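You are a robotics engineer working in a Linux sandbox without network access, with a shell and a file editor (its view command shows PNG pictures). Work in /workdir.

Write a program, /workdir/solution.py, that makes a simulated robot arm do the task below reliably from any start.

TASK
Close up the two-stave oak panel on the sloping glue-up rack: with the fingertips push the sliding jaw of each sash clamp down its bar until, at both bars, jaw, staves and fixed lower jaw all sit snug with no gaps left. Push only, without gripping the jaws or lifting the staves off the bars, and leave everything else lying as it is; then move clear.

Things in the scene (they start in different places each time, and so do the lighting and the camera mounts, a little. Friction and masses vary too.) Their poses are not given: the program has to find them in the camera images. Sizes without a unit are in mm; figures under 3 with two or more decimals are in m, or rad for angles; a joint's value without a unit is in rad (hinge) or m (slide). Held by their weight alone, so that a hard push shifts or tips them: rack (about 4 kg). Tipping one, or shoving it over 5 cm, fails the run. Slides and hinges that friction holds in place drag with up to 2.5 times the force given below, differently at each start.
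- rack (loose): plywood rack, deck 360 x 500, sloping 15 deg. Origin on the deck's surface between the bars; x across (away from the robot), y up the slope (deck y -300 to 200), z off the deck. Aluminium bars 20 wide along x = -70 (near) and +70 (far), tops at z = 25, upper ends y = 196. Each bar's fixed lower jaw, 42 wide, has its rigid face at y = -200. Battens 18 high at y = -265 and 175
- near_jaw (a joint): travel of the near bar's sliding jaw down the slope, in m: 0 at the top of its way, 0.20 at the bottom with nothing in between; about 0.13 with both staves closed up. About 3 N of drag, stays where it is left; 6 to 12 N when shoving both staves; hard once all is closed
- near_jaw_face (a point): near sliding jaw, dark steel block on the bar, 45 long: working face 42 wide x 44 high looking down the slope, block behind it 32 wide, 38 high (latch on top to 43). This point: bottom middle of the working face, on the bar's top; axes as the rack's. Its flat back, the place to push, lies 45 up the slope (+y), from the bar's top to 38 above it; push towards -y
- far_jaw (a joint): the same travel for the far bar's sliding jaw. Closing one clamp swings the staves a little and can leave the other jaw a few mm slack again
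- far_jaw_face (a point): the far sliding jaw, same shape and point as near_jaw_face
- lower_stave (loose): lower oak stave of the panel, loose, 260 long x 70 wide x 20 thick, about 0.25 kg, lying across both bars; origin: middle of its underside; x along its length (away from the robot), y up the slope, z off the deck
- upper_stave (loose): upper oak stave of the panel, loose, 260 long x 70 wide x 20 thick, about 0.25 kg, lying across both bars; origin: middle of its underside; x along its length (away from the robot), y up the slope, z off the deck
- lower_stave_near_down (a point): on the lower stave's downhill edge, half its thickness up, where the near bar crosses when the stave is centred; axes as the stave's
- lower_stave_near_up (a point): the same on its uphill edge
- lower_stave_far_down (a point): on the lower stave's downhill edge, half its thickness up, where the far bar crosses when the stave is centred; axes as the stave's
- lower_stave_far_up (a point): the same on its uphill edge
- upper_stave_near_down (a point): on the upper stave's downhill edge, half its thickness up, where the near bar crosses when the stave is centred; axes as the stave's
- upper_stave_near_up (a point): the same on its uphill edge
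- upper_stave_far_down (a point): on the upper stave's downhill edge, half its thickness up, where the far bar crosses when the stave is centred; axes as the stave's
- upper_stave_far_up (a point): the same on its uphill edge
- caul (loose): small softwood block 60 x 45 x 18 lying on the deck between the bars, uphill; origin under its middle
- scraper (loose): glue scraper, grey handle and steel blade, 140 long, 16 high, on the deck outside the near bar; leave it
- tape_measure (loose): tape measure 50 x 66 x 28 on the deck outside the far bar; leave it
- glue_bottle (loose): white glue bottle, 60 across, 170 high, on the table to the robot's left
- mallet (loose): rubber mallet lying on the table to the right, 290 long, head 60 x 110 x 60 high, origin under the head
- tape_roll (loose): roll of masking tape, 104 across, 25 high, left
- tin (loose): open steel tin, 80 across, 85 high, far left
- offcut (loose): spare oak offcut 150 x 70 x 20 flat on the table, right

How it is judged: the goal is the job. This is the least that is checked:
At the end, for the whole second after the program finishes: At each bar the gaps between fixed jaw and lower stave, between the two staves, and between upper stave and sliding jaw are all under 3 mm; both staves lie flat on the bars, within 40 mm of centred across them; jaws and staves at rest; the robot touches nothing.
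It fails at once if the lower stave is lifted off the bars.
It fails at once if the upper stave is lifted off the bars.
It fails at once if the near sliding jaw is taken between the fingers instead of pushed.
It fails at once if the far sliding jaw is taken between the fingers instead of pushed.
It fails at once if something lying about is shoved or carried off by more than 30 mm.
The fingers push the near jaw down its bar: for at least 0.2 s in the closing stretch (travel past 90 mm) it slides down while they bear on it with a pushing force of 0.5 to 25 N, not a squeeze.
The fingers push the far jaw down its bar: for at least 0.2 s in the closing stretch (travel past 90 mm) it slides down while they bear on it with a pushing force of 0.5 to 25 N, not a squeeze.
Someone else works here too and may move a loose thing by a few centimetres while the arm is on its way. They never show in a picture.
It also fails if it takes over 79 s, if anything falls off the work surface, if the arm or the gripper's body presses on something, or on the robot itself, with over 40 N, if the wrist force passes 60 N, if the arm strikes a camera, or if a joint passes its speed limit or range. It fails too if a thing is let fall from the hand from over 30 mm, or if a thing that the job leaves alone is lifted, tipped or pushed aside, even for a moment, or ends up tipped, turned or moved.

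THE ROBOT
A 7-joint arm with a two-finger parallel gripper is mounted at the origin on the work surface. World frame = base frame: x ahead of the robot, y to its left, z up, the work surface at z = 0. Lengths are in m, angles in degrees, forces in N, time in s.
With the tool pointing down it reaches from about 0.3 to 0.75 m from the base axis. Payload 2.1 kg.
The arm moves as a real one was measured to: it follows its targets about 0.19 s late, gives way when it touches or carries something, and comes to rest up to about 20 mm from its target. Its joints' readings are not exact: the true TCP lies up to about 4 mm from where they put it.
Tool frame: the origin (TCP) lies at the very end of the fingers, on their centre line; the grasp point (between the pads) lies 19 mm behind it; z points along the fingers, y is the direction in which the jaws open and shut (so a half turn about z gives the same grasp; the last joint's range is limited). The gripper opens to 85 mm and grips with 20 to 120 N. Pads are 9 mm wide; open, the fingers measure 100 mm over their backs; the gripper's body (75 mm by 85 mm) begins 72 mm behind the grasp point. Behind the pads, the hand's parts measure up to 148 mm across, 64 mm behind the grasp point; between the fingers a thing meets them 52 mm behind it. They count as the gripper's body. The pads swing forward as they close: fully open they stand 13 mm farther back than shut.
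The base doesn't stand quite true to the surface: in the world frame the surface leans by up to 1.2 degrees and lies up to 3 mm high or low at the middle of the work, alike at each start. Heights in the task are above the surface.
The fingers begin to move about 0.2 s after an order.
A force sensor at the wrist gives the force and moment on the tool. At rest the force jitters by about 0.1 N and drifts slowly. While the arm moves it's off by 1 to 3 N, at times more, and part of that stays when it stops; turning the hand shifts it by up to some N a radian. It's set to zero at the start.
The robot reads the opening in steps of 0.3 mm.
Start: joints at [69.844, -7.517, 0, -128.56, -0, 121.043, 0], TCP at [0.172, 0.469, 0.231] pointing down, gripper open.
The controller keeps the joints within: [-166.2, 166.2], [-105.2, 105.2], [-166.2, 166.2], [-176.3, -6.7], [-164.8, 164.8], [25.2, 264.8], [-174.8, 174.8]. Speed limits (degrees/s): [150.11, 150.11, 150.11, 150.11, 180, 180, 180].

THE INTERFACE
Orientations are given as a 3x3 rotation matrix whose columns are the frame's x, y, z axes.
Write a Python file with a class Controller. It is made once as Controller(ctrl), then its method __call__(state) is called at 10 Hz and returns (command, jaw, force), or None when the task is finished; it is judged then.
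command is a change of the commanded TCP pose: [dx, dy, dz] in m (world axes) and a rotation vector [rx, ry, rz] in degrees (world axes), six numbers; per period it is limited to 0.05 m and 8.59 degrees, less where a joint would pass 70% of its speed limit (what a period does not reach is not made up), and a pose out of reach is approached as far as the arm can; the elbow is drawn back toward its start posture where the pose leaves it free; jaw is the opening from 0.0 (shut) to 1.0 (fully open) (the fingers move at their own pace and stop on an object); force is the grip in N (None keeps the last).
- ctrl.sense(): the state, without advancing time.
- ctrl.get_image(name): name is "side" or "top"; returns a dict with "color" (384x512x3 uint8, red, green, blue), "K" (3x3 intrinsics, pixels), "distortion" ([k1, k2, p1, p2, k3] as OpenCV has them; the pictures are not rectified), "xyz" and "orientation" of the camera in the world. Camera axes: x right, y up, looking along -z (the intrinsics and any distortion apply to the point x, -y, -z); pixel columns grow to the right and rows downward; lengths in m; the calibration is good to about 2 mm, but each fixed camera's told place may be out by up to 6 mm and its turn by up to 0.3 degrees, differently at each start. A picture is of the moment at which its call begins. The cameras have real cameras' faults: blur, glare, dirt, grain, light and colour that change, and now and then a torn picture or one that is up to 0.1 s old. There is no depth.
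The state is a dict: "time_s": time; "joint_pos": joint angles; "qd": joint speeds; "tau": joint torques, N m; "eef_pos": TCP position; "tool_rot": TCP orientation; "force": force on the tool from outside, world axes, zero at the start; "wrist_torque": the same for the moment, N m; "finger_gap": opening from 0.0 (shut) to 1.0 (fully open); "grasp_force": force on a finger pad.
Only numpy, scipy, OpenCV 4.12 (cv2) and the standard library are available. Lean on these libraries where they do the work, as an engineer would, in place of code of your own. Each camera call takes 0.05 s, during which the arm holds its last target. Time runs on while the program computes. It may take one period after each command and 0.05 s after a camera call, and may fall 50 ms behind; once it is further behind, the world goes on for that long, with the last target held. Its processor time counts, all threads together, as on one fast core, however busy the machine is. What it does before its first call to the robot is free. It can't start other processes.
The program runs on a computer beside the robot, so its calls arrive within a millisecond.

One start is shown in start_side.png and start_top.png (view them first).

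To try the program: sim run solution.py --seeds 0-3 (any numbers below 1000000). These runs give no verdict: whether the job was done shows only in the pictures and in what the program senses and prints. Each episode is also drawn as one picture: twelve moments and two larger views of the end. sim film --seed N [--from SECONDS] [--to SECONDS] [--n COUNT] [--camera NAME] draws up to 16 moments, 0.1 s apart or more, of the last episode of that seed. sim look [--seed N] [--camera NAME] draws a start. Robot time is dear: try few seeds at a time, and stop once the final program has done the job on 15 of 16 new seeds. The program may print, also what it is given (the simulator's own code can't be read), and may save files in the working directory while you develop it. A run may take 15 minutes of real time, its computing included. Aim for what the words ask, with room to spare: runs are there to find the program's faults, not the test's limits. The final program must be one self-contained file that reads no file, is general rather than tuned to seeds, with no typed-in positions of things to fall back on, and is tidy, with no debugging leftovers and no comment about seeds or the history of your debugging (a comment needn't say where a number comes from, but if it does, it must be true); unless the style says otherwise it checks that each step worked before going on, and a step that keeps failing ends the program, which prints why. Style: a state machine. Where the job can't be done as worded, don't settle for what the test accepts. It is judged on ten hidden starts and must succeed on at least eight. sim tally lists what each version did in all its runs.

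View /workdir/start_side.png

View /workdir/start_top.png

```bash
cd /workdir; ls -la; sim --help; nproc; python3 -c "import cv2,scipy,numpy;print(cv2.__version__,scipy.__version__,numpy.__version__)"
```

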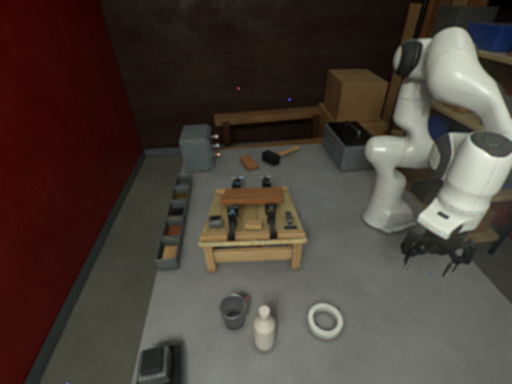

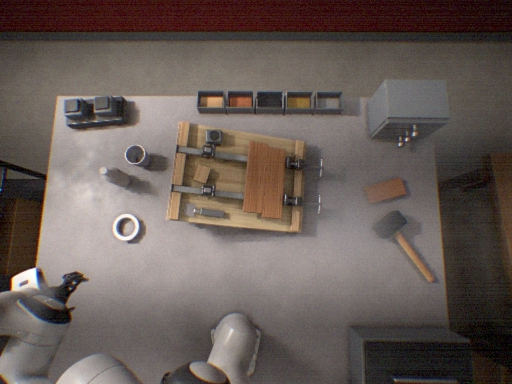

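```text
total 564
drwxr-xr-x  3 agent agent   4096 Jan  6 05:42 .
drwxr-xr-x 23 root  root    4096 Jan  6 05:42 ..
drwxr-xr-x  2 agent agent   4096 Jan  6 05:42 pics
-rw-r--r--  1 agent agent 243481 Jan  1  1970 start_side.png
-rw-r--r--  1 agent agent 315926 Jan  1  1970 start_top.png
usage: sim [-h] {run,look,film,tally} ...

positional arguments:
  {run,look,film,tally}

options:
  -h, --help            show this help message and exit
4
4.12.0 1.16.1 2.3.5
```

```bash
cd /workdir; sim run --help; sim look --help; sim film --help; sim tally; ls pics
python3 -c "
import cv2
a=cv2.imread('start_top.png')[100:250,150:350];b=cv2.imread('start_side.png')[150:290,170:340]
cv2.imwrite('/tmp/a.png',cv2.resize(a,None,fx=6,fy=6,interpolation=cv2.INTER_CUBIC));cv2.imwrite('/tmp/b.png',cv2.resize(b,None,fx=6,fy=6,interpolation=cv2.INTER_CUBIC))"
```

View /tmp/a.png

View /tmp/b.png

```text
usage: sim run [-h] [--seeds SEEDS] [--film] program

positional arguments:
  program

options:
  -h, --help     show this help message and exit
  --seeds SEEDS
  --film
usage: sim look [-h] [--seed SEED] [--camera CAMERA]

options:
  -h, --help       show this help message and exit
  --seed SEED
  --camera CAMERA
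usage: sim film [-h] [--seed SEED] [--from START] [--to STOP] [--n N]
                [--camera CAMERA]

options:
  -h, --help       show this help message and exit
  --seed SEED
  --from START
  --to STOP
  --n N
  --camera CAMERA
no runs yet
```

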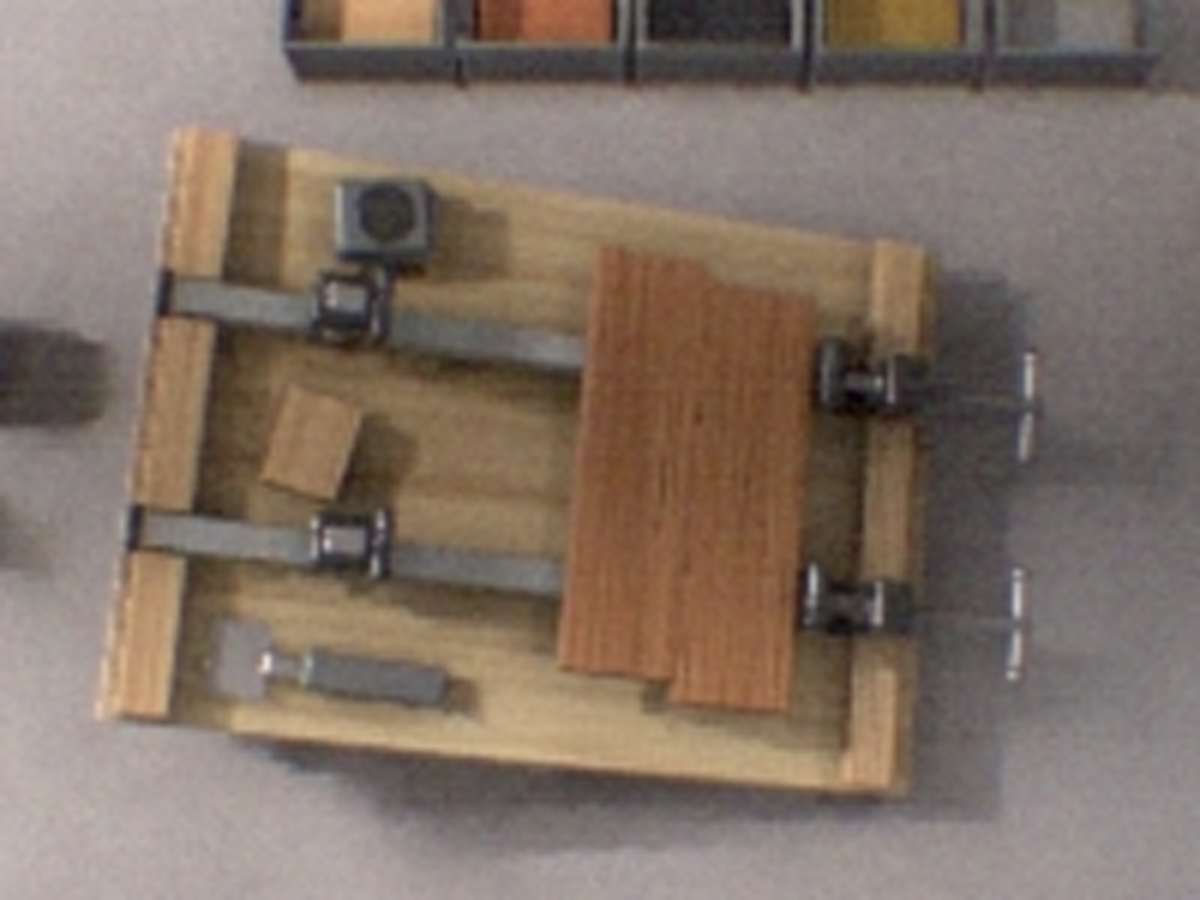

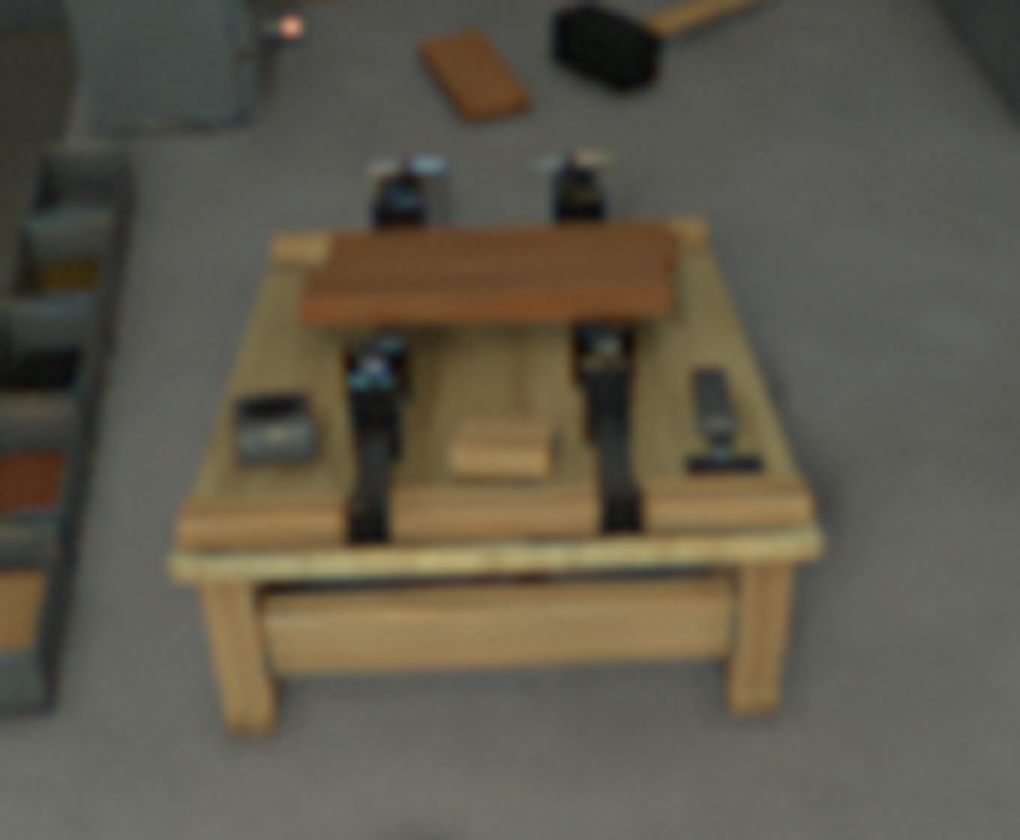

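```bash
cd /workdir; mkdir -p data; cat > grab.py <<'E'
import numpy as np, pickle, os, time
class Controller:
    def __init__(s, ctrl):
        s.c=ctrl
    def __call__(s, st):
        d={'st':st,'top':[s.c.get_image('top') for _ in range(5)],'side':[s.c.get_image('side') for _ in range(5)]}
        n=len(os.listdir('/workdir/data'))
        pickle.dump(d,open('/workdir/data/%03d_%d.pkl'%(n,int(abs(d['top'][0]['xyz'][0])*1e6)),'wb'))
        for k in('top','side'):
            i=d[k][0]; print(k,i['K'].tolist(),i['distortion'],i['xyz'],np.round(i['orientation'],3).tolist())
        print(st)
        return None
E
time sim run grab.py --seeds 0-11 2>&1 | cut -c1-600 | head -60; ls data pics
```

```text
seed 0: ran (1.8 s)
  peaks (forces smoothed over 0.04 s; joint_speed as a share of its limit): {'wrist_N': 0.03, 'joint_speed': 0.0}
  printed:
    top [[313.264, 0.0, 255.836], [0.0, 312.904, 190.708], [0.0, 0.0, 1.0]] [-0.05389  0.05909 -0.00084  0.00067 -0.01916] [ 0.32037891 -0.06806527  1.24794857] [[0.011, 0.982, -0.188], [-1.0, 0.012, 0.005], [0.007, 0.188, 0.982]]
    side [[266.74285714285713, 0.0, 257.7857142857143], [0.0, 266.74285714285713, 198.35714285714286], [0.0, 0.0, 1.0]] [-0.0317  0.      0.      0.      0.    ] [0.60067558 0.84858448 0.80673411] [[-0.998, -0.048, 0.051], [0.069, -0.599, 0.798], [-0.008, 0.799, 0.601]]
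    {'time_s': 0.0, 'joint_pos': array([ 6.98430973e+01, -7.17285926e+00,  8.95672508e-04, -1.28512408e+02,
           -3.21966636e-06,  1.21044205e+02,  8.94626093e-04]), 'qd': array([-0.10712016, -0.00592467, -0.07311531, -0.00563824,  0.0308599 ,
            0.1671731 ,  0.01134744]), 'tau': array([  0.15089909, -27.01590333,   0.06075086,  23.64251006,
             0.69128263,   2.54126856,  -0.03444694]), 'eef_pos': array([0.17219993, 0.46913615, 0.22869402]), 'tool_rot': array([[ 3.44587679e-01,  9.38752461e-01, -1.77432099e-03],
           [ 9.38739986e-01, -3.44592247e-01, -4.83971588e-03],
           [-5.15471245e-03,  2.08039837e-06, -9.99986714e-01]]), 'force': array([0., 0., 0.]), 'wrist_torque': array([-0.0030422 , -0.00196781, -0.00457595]), 'grasp_force': 0.0, 'finger_gap': 0.9989695550351287}
seed 1: ran (1.8 s)
  peaks (forces smoothed over 0.04 s; joint_speed as a share of its limit): {'wrist_N': 0.03, 'joint_speed': 0.0}
  printed:
    top [[313.264, 0.0, 255.836], [0.0, 312.904, 190.708], [0.0, 0.0, 1.0]] [-0.05389  0.05909 -0.00084  0.00067 -0.01916] [ 0.31981542 -0.04749961  1.22970858] [[0.014, 0.981, -0.194], [-0.999, 0.02, 0.03], [0.033, 0.193, 0.981]]
    side [[266.74285714285713, 0.0, 257.7857142857143], [0.0, 266.74285714285713, 198.35714285714286], [0.0, 0.0, 1.0]] [-0.0317  0.      0.      0.      0.    ] [0.61717128 0.84599421 0.80264207] [[-0.994, -0.068, 0.081], [0.105, -0.589, 0.801], [-0.007, 0.805, 0.593]]
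    {'time_s': 0.0, 'joint_pos': array([ 6.98436615e+01, -7.17234218e+00,  1.08806452e-04, -1.28512970e+02,
            1.56167805e-04,  1.21045697e+02, -2.20611720e-04]), 'qd': array([-0.0923959 ,  0.03146969,  0.11899132,  0.08146979,  0.04349931,
            0.09074268,  0.04019496]), 'tau': array([  0.15189496, -27.00849318,   0.06431319,  23.65133102,
             0.6978835 ,   2.54411458,  -0.03456297]), 'eef_pos': array([0.1722019 , 0.46913825, 0.22868728]), 'tool_rot': array([[ 3.44574304e-01,  9.38757368e-01, -1.77569845e-03],
           [ 9.38744934e-01, -3.44578880e-01, -4.83151890e-03],
           [-5.14749215e-03, -2.11066226e-06, -9.99986752e-01]]), 'force': array([0., 0., 0.]), 'wrist_torque': array([ 0.0045156 , -0.01033147,  0.00305667]), 'grasp_force': 0.0, 'finger_gap': 0.9989695550351287}
seed 2: ran (1.8 s)
  peaks (forces smoothed over 0.04 s; joint_speed as a share of its limit): {'wrist_N': 0.03, 'joint_speed': 0.0}
  printed:
    top [[313.264, 0.0, 255.836], [0.0, 312.904, 190.708], [0.0, 0.0, 1.0]] [-0.05389  0.05909 -0.00084  0.00067 -0.01916] [ 0.31762873 -0.07615022  1.23111937] [[0.002, 0.982, -0.188], [-1.0, -0.002, -0.025], [-0.025, 0.188, 0.982]]
    side [[266.74285714285713, 0.0, 257.7857142857143], [0.0, 266.74285714285713, 198.35714285714286], [0.0, 0.0, 1.0]] [-0.0317  0.      0.      0.      0.    ] [0.60213632 0.85695317 0.81063451] [[-0.998, -0.03, 0.056], [0.063, -0.595, 0.802], [0.009, 0.803, 0.595]]
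    {'time_s': 0.0, 'joint_pos': array([ 6.98444210e+01, -7.17232286e+00,  4.71695060e-04, -1.28512461e+02,
           -4.57698702e-04,  1.21046150e+02,  1.55412466e-04]), 'qd': array([ 0.05633932,  0.07164433,  0.07061801, -0.0790454 ,  0.03106928,
            0.0393653 ,  0.00906967]), 'tau': array([  0.15076541, -27.01529485,   0.05323813,  23.64242923,
             0.69331272,   2.54177148,  -0.04246219]), 'eef_pos': array([0.17219703, 0.46914656, 0.22869185]), 'tool_rot': array([[ 3.44556969e-01,  9.38763759e-01, -1.76057751e-03],
           [ 9.38751387e-01, -3.44561467e-01, -4.81954896e-03],
           [-5.13104507e-03,  7.86460115e-06, -9.99986836e-01]]), 'force': array([0., 0., 0.]), 'wrist_torque': array([ 0.00113724,  0.00593304, -0.00323136]), 'grasp_force': 0.0, 'finger_gap': 0.9989695550351287}
seed 3: ran (1.8 s)
  peaks (forces smoothed over 0.04 s; joint_speed as a share of its limit): {'wrist_N': 0.03, 'joint_speed': 0.0}
  printed:
    top [[313.264, 0.0, 255.836], [0.0, 312.904, 190.708], [0.0, 0.0, 1.0]] [-0.05389  0.05909 -0.00084  0.00067 -0.01916] [ 0.34689652 -0.08076766  1.26321369] [[0.014, 0.989, -0.147], [-1.0, 0.014, -0.002], [-0.0, 0.147, 0.989]]
    side [[266.74285714285713, 0.0, 257.7857142857143], [0.0, 266.74285714285713, 198.35714285714286], [0.0, 0.0, 1.0]] [-0.0317  0.      0.      0.      0.    ] [0.61737265 0.85845187 0.80109212] [[-0.996, -0.054, 0.076], [0.094, -0.604, 0.792], [0.003, 0.795, 0.606]]
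    {'time_s': 0.0, 'joint_pos': array([ 6.98438737e+01, -7.17242439e+00, -9.18524882e-05, -1.28512525e+02,
            9.15558804e-04,  1.21045400e+02,  3.33329602e-04]), 'qd': array([ 0.00377982,  0.09151696, -0.00959528, -0.05560128, -0.01771369,
           -0.04695381, -0.00406126]), 'tau': array([  0.15828865, -27.01213046,   0.05710689,  23.63566189,
             0.69312007,   2.54607252,  -0.03301644]), 'eef_pos': array([0.17219979, 0.46914107, 0.2286911 ]), 'tool_rot': array([[ 3.44589587e-01,  9.38751740e-01, -1.78538571e-03],
           [ 9.38739347e-01, -3.44594212e-01, -4.82369060e-03],
           [-5.14348153e-03, -1.38182612e-05, -9.99986772e-01]]), 'force': array([0., 0., 0.]), 'wrist_torque': array([-0.00300533, -0.00417794, -0.0063888 ]), 'grasp_force': 0.0, 'finger_gap': 0.9989695550351287}
seed 4: ran (1.8 s)
  peaks (forces smoothed over 0.04 s; joint_speed as a share of its limit): {'wrist_N': 0.03, 'joint_speed': 0.0}
  printed:
    top [[313.264, 0.0, 255.836], [0.0, 312.904, 190.708], [0.0, 0.0, 1.0]] [-0.05389  0.05909 -0.00084  0.00067 -0.01916] [ 0.33516174 -0.07527823  1.25303147] [[-0.028, 0.982, -0.187], [-1.0, -0.027, 0.007], [0.002, 0.188, 0.982]]
    side [[266.74285714285713, 0.0, 257.7857142857143], [0.0, 266.74285714285713, 198.35714285714286], [0.0, 0.0, 1.0]] [-0.0317  0.      0.      0.      0.    ] [0.5947385  0.85607946 0.80227528] [[-0.998, -0.045, 0.033], [0.053, -0.601, 0.798], [-0.016, 0.798, 0.602]]
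    {'time_s': 0.0, 'joint_pos': array([ 6.98437945e+01, -7.17231842e+00,  3.12366703e-04, -1.28512073e+02,
            2.73865513e-04,  1.21045361e+02, -8.91077029e-04]), 'qd': array([-0.03554148, -0.00893733, -0.03595092,  0.01810911,  0.02090451,
           -0.00585792, -0.00432233]), 'tau': array([  0.15342467, -27.02129192,   0.05439898,  23.64378817,
             0.6897491 ,   2.55152679,  -0.0442573 ]), 'eef_pos': array([0.17220048, 0.469144  , 0.22869373]), 'tool_rot': array([[ 3.44558845e-01,  9.38763046e-01, -1.77367174e-03],
           [ 9.38750660e-01, -3.44563410e-01, -4.82226432e-03],
           [-5.13810592e-03, -3.48169240e-06, -9.99986800e-01]]), 'force': array([0., 0., 0.]), 'wrist_torque': array([ 0.01186667, -0.00852314,  0.01274345]), 'grasp_force': 0.0, 'finger_gap': 0.9989695550351287}
seed 5: ran (1.8 s)
  peaks (forces smoothed over 0.04 s; joint_speed as a share of its limit): {'wrist_N': 0.03, 'joint_speed': 0.0}
  printed:
    top [[313.264, 0.0, 255.836], [0.0, 312.904, 190.708], [0.0, 0.0, 1.0]] [-0.05389  0.05909 -0.00084  0.00067 -0.01916] [ 0.3235633  -0.06754473  1.26099274] [[-0.007, 0.984, -0.179], [-1.0, -0.005, 0.013], [0.012, 0.179, 0.984]]
    side [[266.74285714285713, 0.0, 257.7857142857143], [0.0, 266.74285714285713, 198.35714285714286], [0.0, 0.0, 1.0]] [-0.0317  0.      0.      0.      0.    ] [0.60620596 0.84562282 0.82094596] [[-0.994, -0.079, 0.074], [0.107, -0.602, 0.791], [-0.018, 0.794, 0.607]]
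data:
000_320378.pkl
001_319815.pkl
002_346896.pkl
003_317628.pkl
004_315472.pkl
005_335161.pkl
006_306054.pkl
007_323563.pkl
008_319995.pkl
009_334482.pkl
010_333006.pkl
011_316075.pkl

pics:

real	0m29.949s
user	0m0.025s
sys	0m0.020s
```

```bash
cd /workdir; cat > /tmp/m.py <<'E'
import pickle,glob,cv2,numpy as np
T=[];S=[]
for f in sorted(glob.glob('data/*.pkl')):
    d=pickle.load(open(f,'rb'))
    t=np.median([i['color'] for i in d['top']],0).astype(np.uint8)[70:270,130:370,::-1]
    s=np.median([i['color'] for i in d['side']],0).astype(np.uint8)[130:330,140:380,::-1]
    T.append(cv2.resize(t,None,fx=2,fy=2,interpolation=cv2.INTER_CUBIC));S.append(cv2.resize(s,None,fx=2,fy=2,interpolation=cv2.INTER_CUBIC))
for n,L in(('t',T),('s',S)):
    cv2.imwrite('/tmp/%s.png'%n,np.vstack([np.hstack(L[i:i+4]) for i in range(0,12,4)]))
E
python3 /tmp/m.py
```

View /tmp/t.png

View /tmp/s.png

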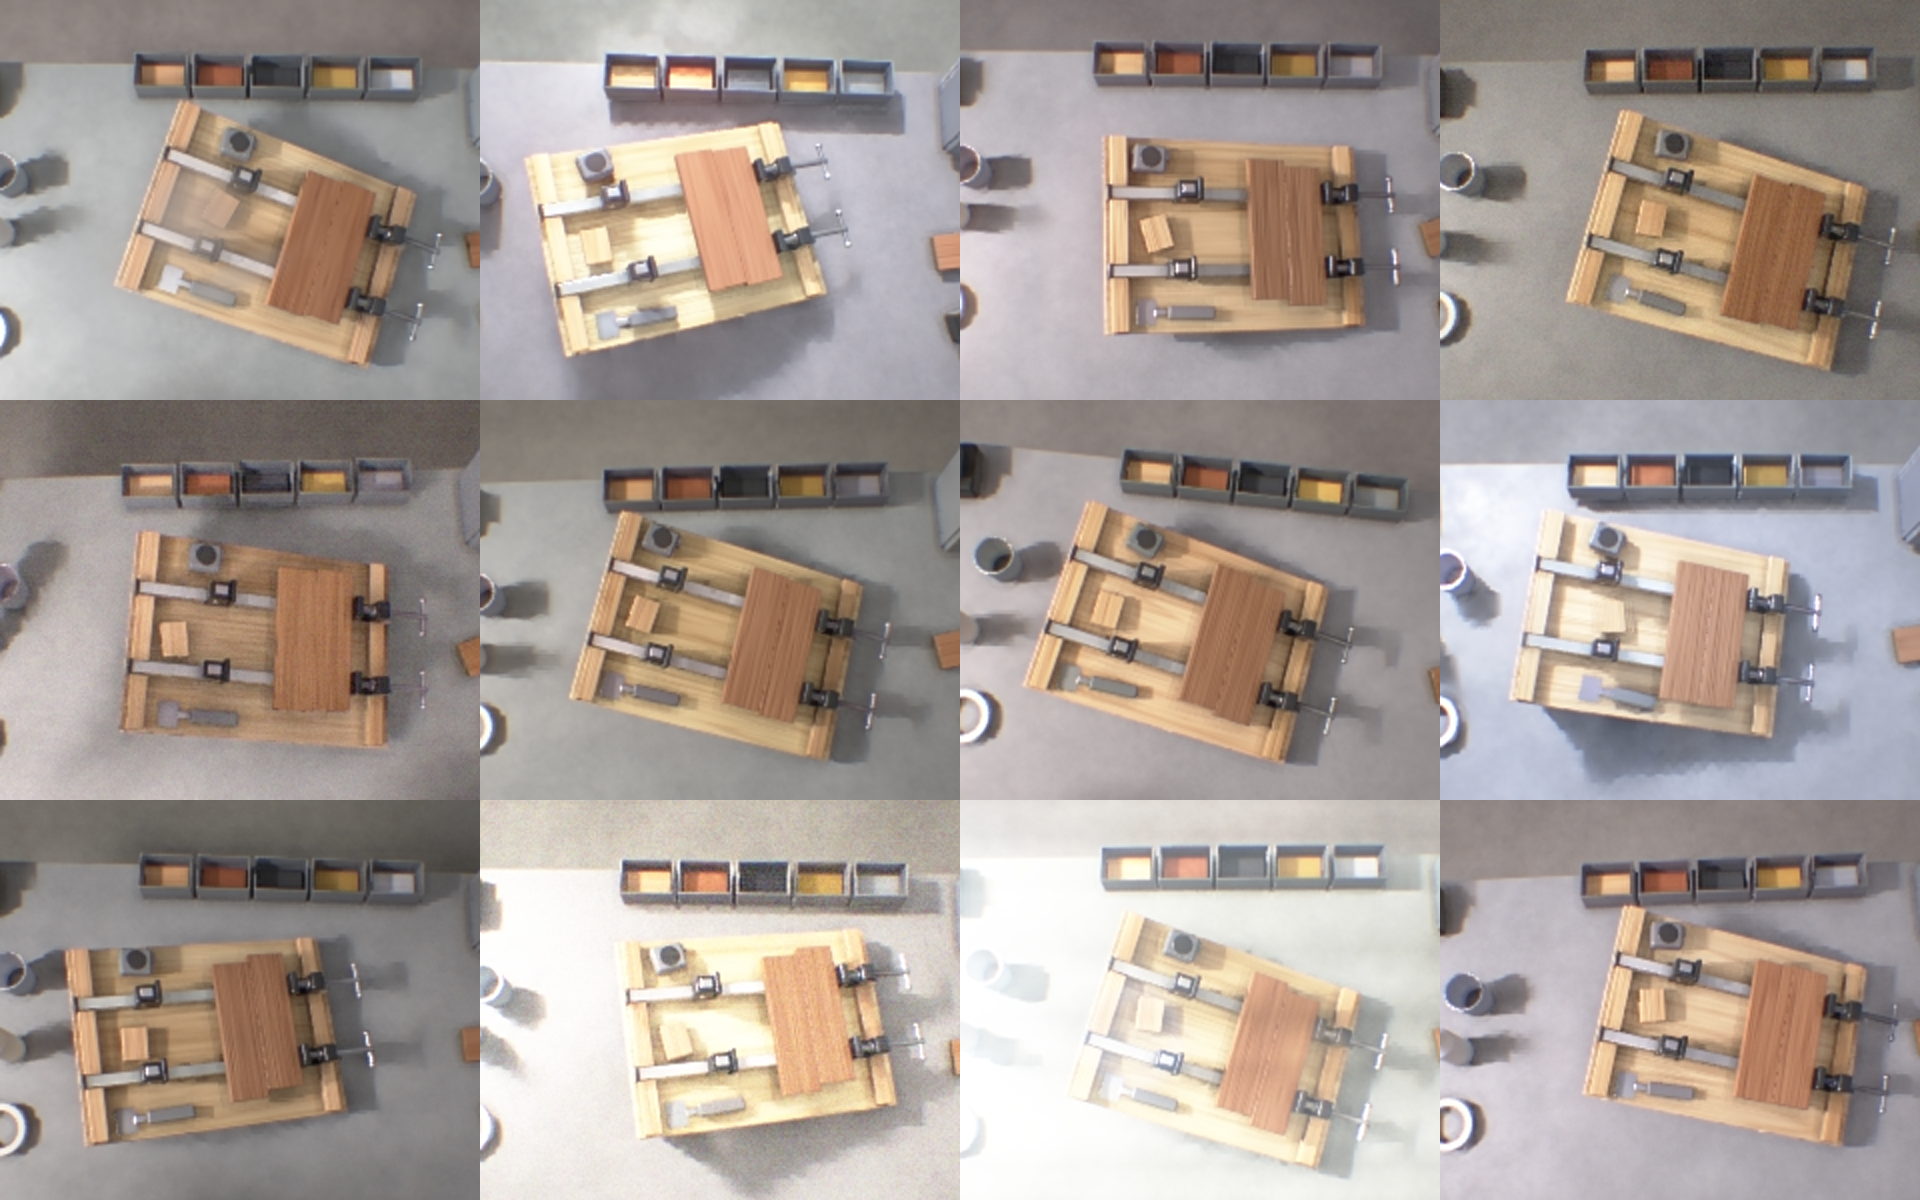

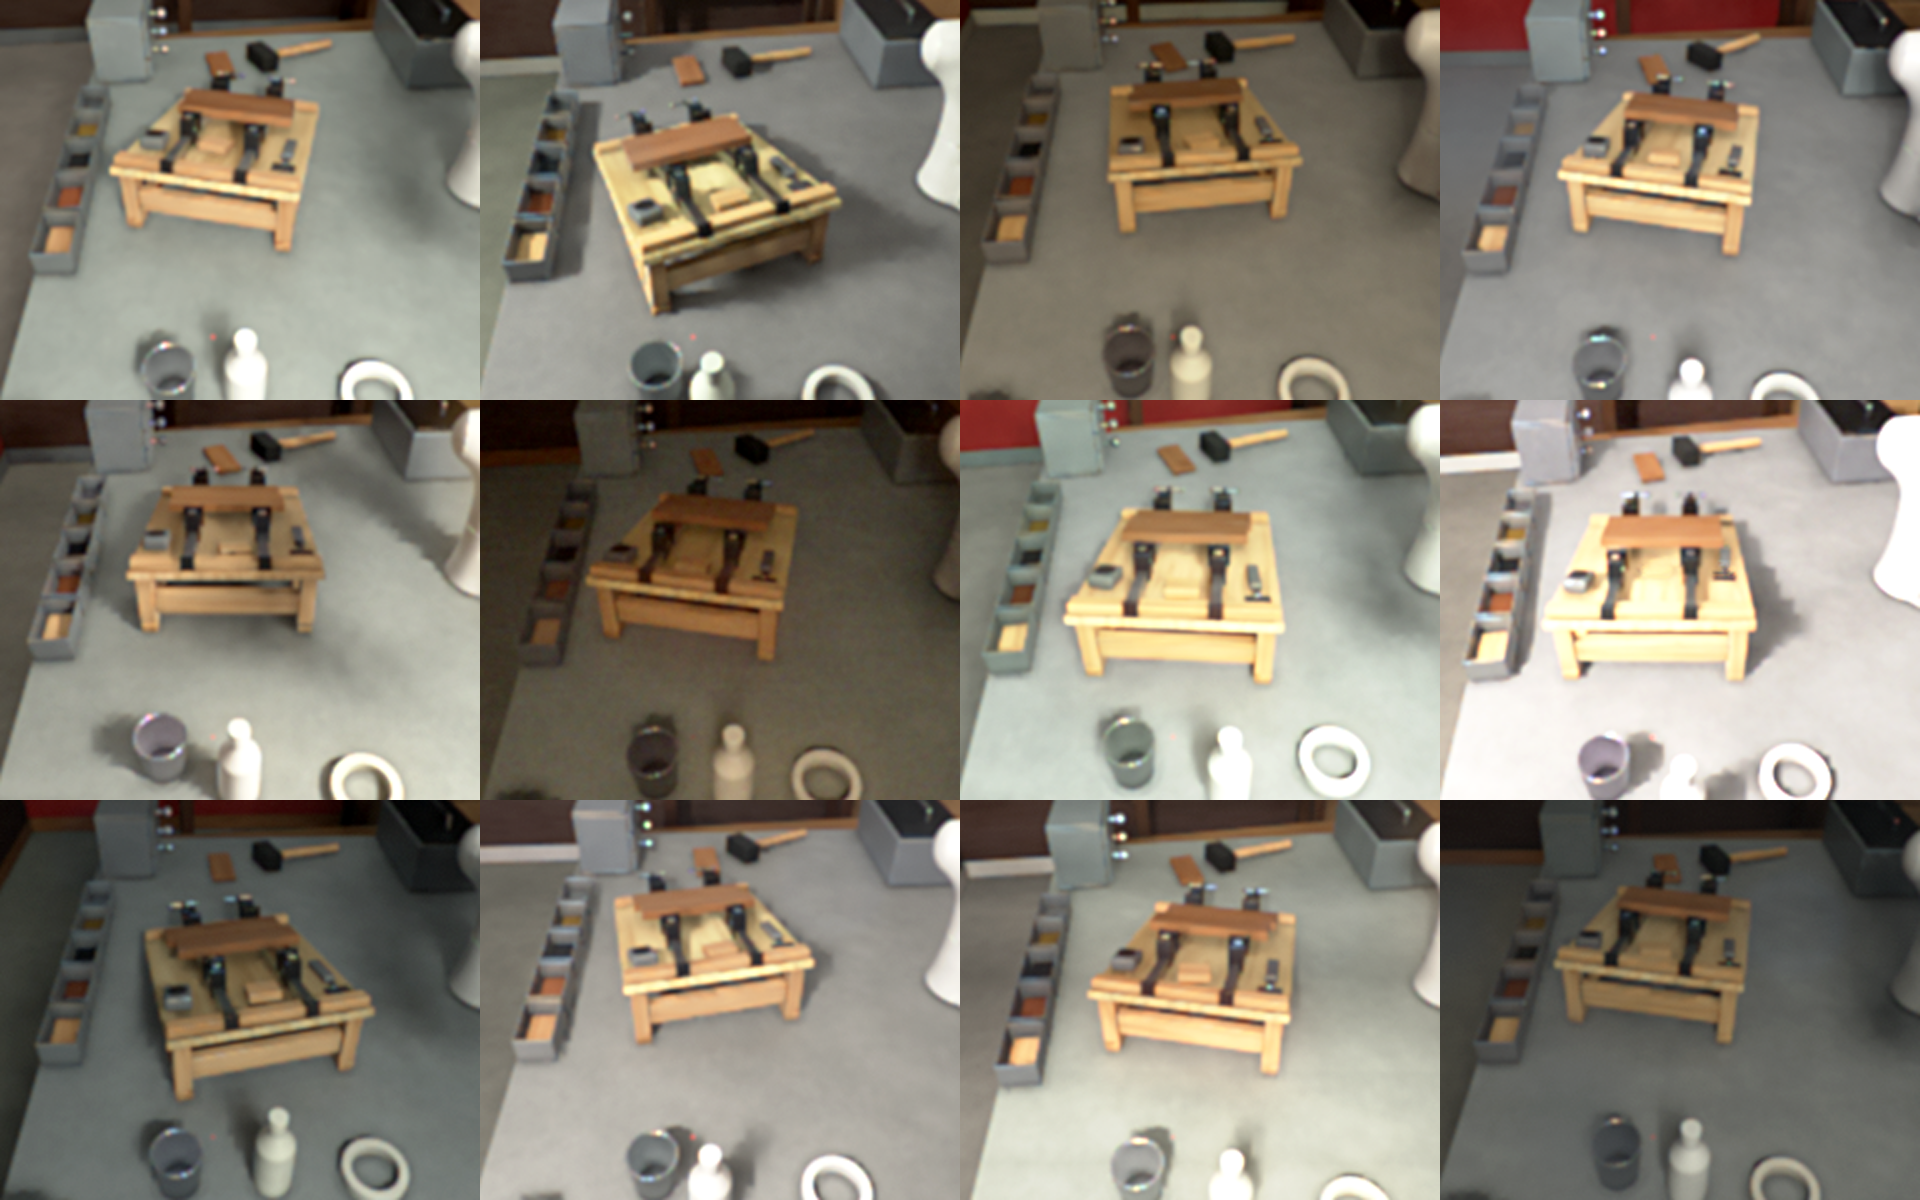

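```bash
cd /workdir; cat > proto.py <<'E'
import pickle,glob,cv2,numpy as np,time
from scipy.spatial.transform import Rotation as Rot
from scipy.optimize import least_squares
from scipy.ndimage import map_coordinates
class View:
    def __init__(s,shots):
        i=shots[0];s.K=np.array(i['K']);s.p=np.array(i['xyz']);s.R=np.array(i['orientation'])*[1,-1,-1]
        im=np.median([q['color'] for q in shots],0).astype(np.float32)
        s.im=cv2.undistort(im,s.K,np.array(i['distortion']))
        b=cv2.GaussianBlur(s.im,(0,0),0.8)
        s.wood=np.log((b[...,0]+b[...,1])/2+15)-np.log(b[...,2]+15)
    def proj(s,P):
        c=(P-s.p)@s.R@s.K.T;return c[...,:2]/c[...,2:]
def W(q,P):
    R=Rot.from_euler('xz',[np.radians(15),q[3]]).as_matrix()
    if len(q)>4:R=Rot.from_rotvec([q[4],q[5],0]).as_matrix()@R
    return np.asarray(P)*1e-3@R.T+q[:3]
def rect(x0,x1,y0,y1,z):return np.array([[x0,y0,z],[x1,y0,z],[x1,y1,z],[x0,y1,z]],float)
def coarse(v,h=0.11):
    c=np.array([.52,0,h]);f=v.wood-cv2.GaussianBlur(v.wood,(0,0),10)
    for it in range(2):
        best=(-1,)
        for yaw in np.radians(np.arange(-40,41,4)):
            q=np.r_[c,yaw];t=np.zeros(f.shape,np.float32)
            P=lambda r:np.round(v.proj(W(q,r))*16).astype(np.int32)
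            o=P(rect(-180,180,-300,200,0));cv2.fillPoly(t,[o],1,shift=4)
            for x in(-70,70):
                cv2.fillPoly(t,[P(rect(x-10,x+10,-50,196,25))],0,shift=4);cv2.fillPoly(t,[P(rect(x-18,x+18,-290,-200,50))],0,shift=4)
            t=cv2.GaussianBlur(t,(0,0),1);t-=cv2.GaussianBlur(t,(0,0),10)
            x,y,w,hh=cv2.boundingRect(o//16);t=t[y-10:y+hh+10,x-10:x+w+10]
            _,m,_,l=cv2.minMaxLoc(cv2.matchTemplate(f,t,cv2.TM_CCOEFF_NORMED))
            if m>best[0]:best=(m,yaw,v.proj(c)+np.array(l)-[x-10,y-10])
        r=v.R@np.linalg.solve(v.K,np.r_[best[2],1]);c=v.p+r*(h-v.p[2])/r[2]
    return np.r_[c,best[1]],best[0]
def edges():
    E=[]
    def add(a,b,n):
        k=int(np.linalg.norm(np.subtract(a,b))/12)+1
        for p in np.linspace(a,b,k):E.append(np.r_[p,n])
    for s in(-1,1):
        add((s*180,-235,0),(s*180,145,0),(-s,0,0))
        for t in(-1,1):
            add((s*70+t*10,-20,25),(s*70+t*10,20,25),(t,0,0));add((s*70+t*10,120,25),(s*70+t*10,185,25),(t,0,0))
    return np.array(E)
E0=edges()
def ends():
    E=[]
    for x in np.r_[np.arange(-165,-95,10),np.arange(-40,41,10),np.arange(105,170,10)]:
        E.append([x,200,0,0,-1,0]);E.append([x,-300,0,0,1,0])
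    return np.array(E,float)
def fit(vs,q):
    for rng in(6,4,3,2.5):
        obs=[]
        for n,v in vs.items():
            E=np.vstack([E0,ends()]) if n=='top' else E0
            u=v.proj(W(q,E[:,:3]));t=v.proj(W(q,E[:,:3]+np.cross(E[:,3:],[0,0,1])))-u;t/=np.linalg.norm(t,axis=1)[:,None]
            nn=t[:,::-1]*[1,-1];nn*=np.sign(((v.proj(W(q,E[:,:3]+E[:,3:]))-u)*nn).sum(1))[:,None]
            s=np.arange(-rng,rng+.01,.25);pts=u[:,None]+s[:,None]*nn[:,None]
            g=lambda d:map_coordinates(v.wood,(pts+d*nn[:,None])[...,::-1].transpose(2,0,1),order=1)
            G=g(1)-g(-1);k=G.argmax(1);ok=(k>0)&(k<len(s)-1)&(G.max(1)>.02)
            obs.append((v,E[ok,:3],(u+s[k][:,None]*nn)[ok],nn[ok]))
        f=lambda q:np.concatenate([((v.proj(W(q,P))-u)*n).sum(1) for v,P,u,n in obs])
        r=least_squares(f,q,loss='cauchy',f_scale=.7,x_scale=.01);q=r.x
    return q,np.median(abs(r.fun))
if __name__=='__main__':
    O=[];S=[];Q=[]
    for f in sorted(glob.glob('data/*.pkl')):
        d=pickle.load(open(f,'rb'));vs={n:View(d[n]) for n in('top','side')}
        t=time.time();q0,m=coarse(vs['top']);t=time.time()-t
        qt,et=fit({'top':vs['top']},q0);q,e=fit(vs,qt);Q.append(q)
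        print(f,round(t,2),round(m,2),q0.round(3),qt.round(4),et.round(2),q.round(4),e.round(2))
        X,Y=np.meshgrid(np.arange(-210,210),np.arange(230,-400,-1))
        for n,L in(('top',O),('side',S)):
            u=vs[n].proj(W(qt if n=='top' else q,np.dstack([X,Y,X*0+25]))).astype(np.float32)
            L.append(cv2.remap(vs[n].im,u,None,cv2.INTER_CUBIC)[...,::-1])
    print(np.mean(Q,0),np.std(Q,0))
    cv2.imwrite('/tmp/t.png',np.vstack([np.hstack(O[:4]),np.hstack(O[4:8]),np.hstack(O[8:12])]))
    cv2.imwrite('/tmp/s.png',cv2.resize(np.hstack([np.mean(O,0),np.mean(S,0)]),None,fx=2,fy=2))
E
python3 proto.py
```

View /tmp/t.png

View /tmp/s.png

```text
data/000_320378.pkl 0.42 0.76 [ 0.562 -0.073  0.11  -0.279] [ 0.5635 -0.0721  0.1194 -0.2933] 0.27 [ 0.5637 -0.0711  0.1098 -0.2948] 0.28
data/001_319815.pkl 0.42 0.73 [0.556 0.056 0.11  0.279] [0.5505 0.0577 0.1191 0.2681] 0.44 [0.5518 0.0581 0.1137 0.2648] 0.51
data/002_346896.pkl 0.42 0.82 [ 0.532 -0.078  0.11   0.07 ] [ 0.5326 -0.0796  0.1115  0.0441] 0.27 [ 0.5338 -0.0793  0.1105  0.0445] 0.49
data/003_317628.pkl 0.41 0.77 [ 0.546 -0.066  0.11  -0.209] [ 0.5435 -0.0647  0.1289 -0.2454] 0.48 [ 0.5445 -0.0656  0.1191 -0.2427] 0.48
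data/004_315472.pkl 0.4 0.8 [ 0.56  -0.059  0.11  -0.07 ] [ 0.5598 -0.0584  0.1038 -0.0713] 0.26 [ 0.5589 -0.0586  0.1092 -0.0726] 0.27
data/005_335161.pkl 0.41 0.73 [ 0.576 -0.027  0.11  -0.279] [ 0.5753 -0.0277  0.1103 -0.2538] 0.49 [ 0.5758 -0.028   0.1158 -0.2526] 0.52
data/006_306054.pkl 0.4 0.74 [ 0.565  0.039  0.11  -0.14 ] [ 0.563   0.0388  0.1167 -0.1552] 0.27 [ 0.5635  0.0392  0.1137 -0.1583] 0.26
data/007_323563.pkl 0.4 0.76 [ 0.573  0.027  0.11  -0.14 ] [ 0.5713  0.0241  0.1128 -0.1333] 0.48 [ 0.5705  0.0237  0.1159 -0.1284] 0.5
data/008_319995.pkl 0.41 0.77 [0.549 0.053 0.11  0.209] [0.5465 0.0544 0.1141 0.1708] 0.33 [0.5468 0.0546 0.1147 0.1728] 0.47
data/009_334482.pkl 0.42 0.64 [ 0.581 -0.069  0.11   0.14 ] [ 0.5781 -0.0667  0.121   0.1645] 0.49 [ 0.5817 -0.0671  0.1087  0.1669] 0.47
data/010_333006.pkl 0.41 0.71 [ 0.531 -0.034  0.11  -0.279] [ 0.53   -0.0334  0.1098 -0.283 ] 0.27 [ 0.53   -0.034   0.1223 -0.299 ] 0.62
data/011_316075.pkl 0.42 0.78 [ 0.578 -0.08   0.11  -0.209] [ 0.5775 -0.0806  0.1154 -0.2047] 0.37 [ 0.5791 -0.0808  0.1151 -0.2031] 0.5
[ 0.55834635 -0.02574961  0.11403252 -0.08353523] [0.01647856 0.05209349 0.00391119 0.18998962]
[ WARN:0@7.613] global loadsave.cpp:1063 imwrite_ Unsupported depth image for selected encoder is fallbacked to CV_8U.
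```

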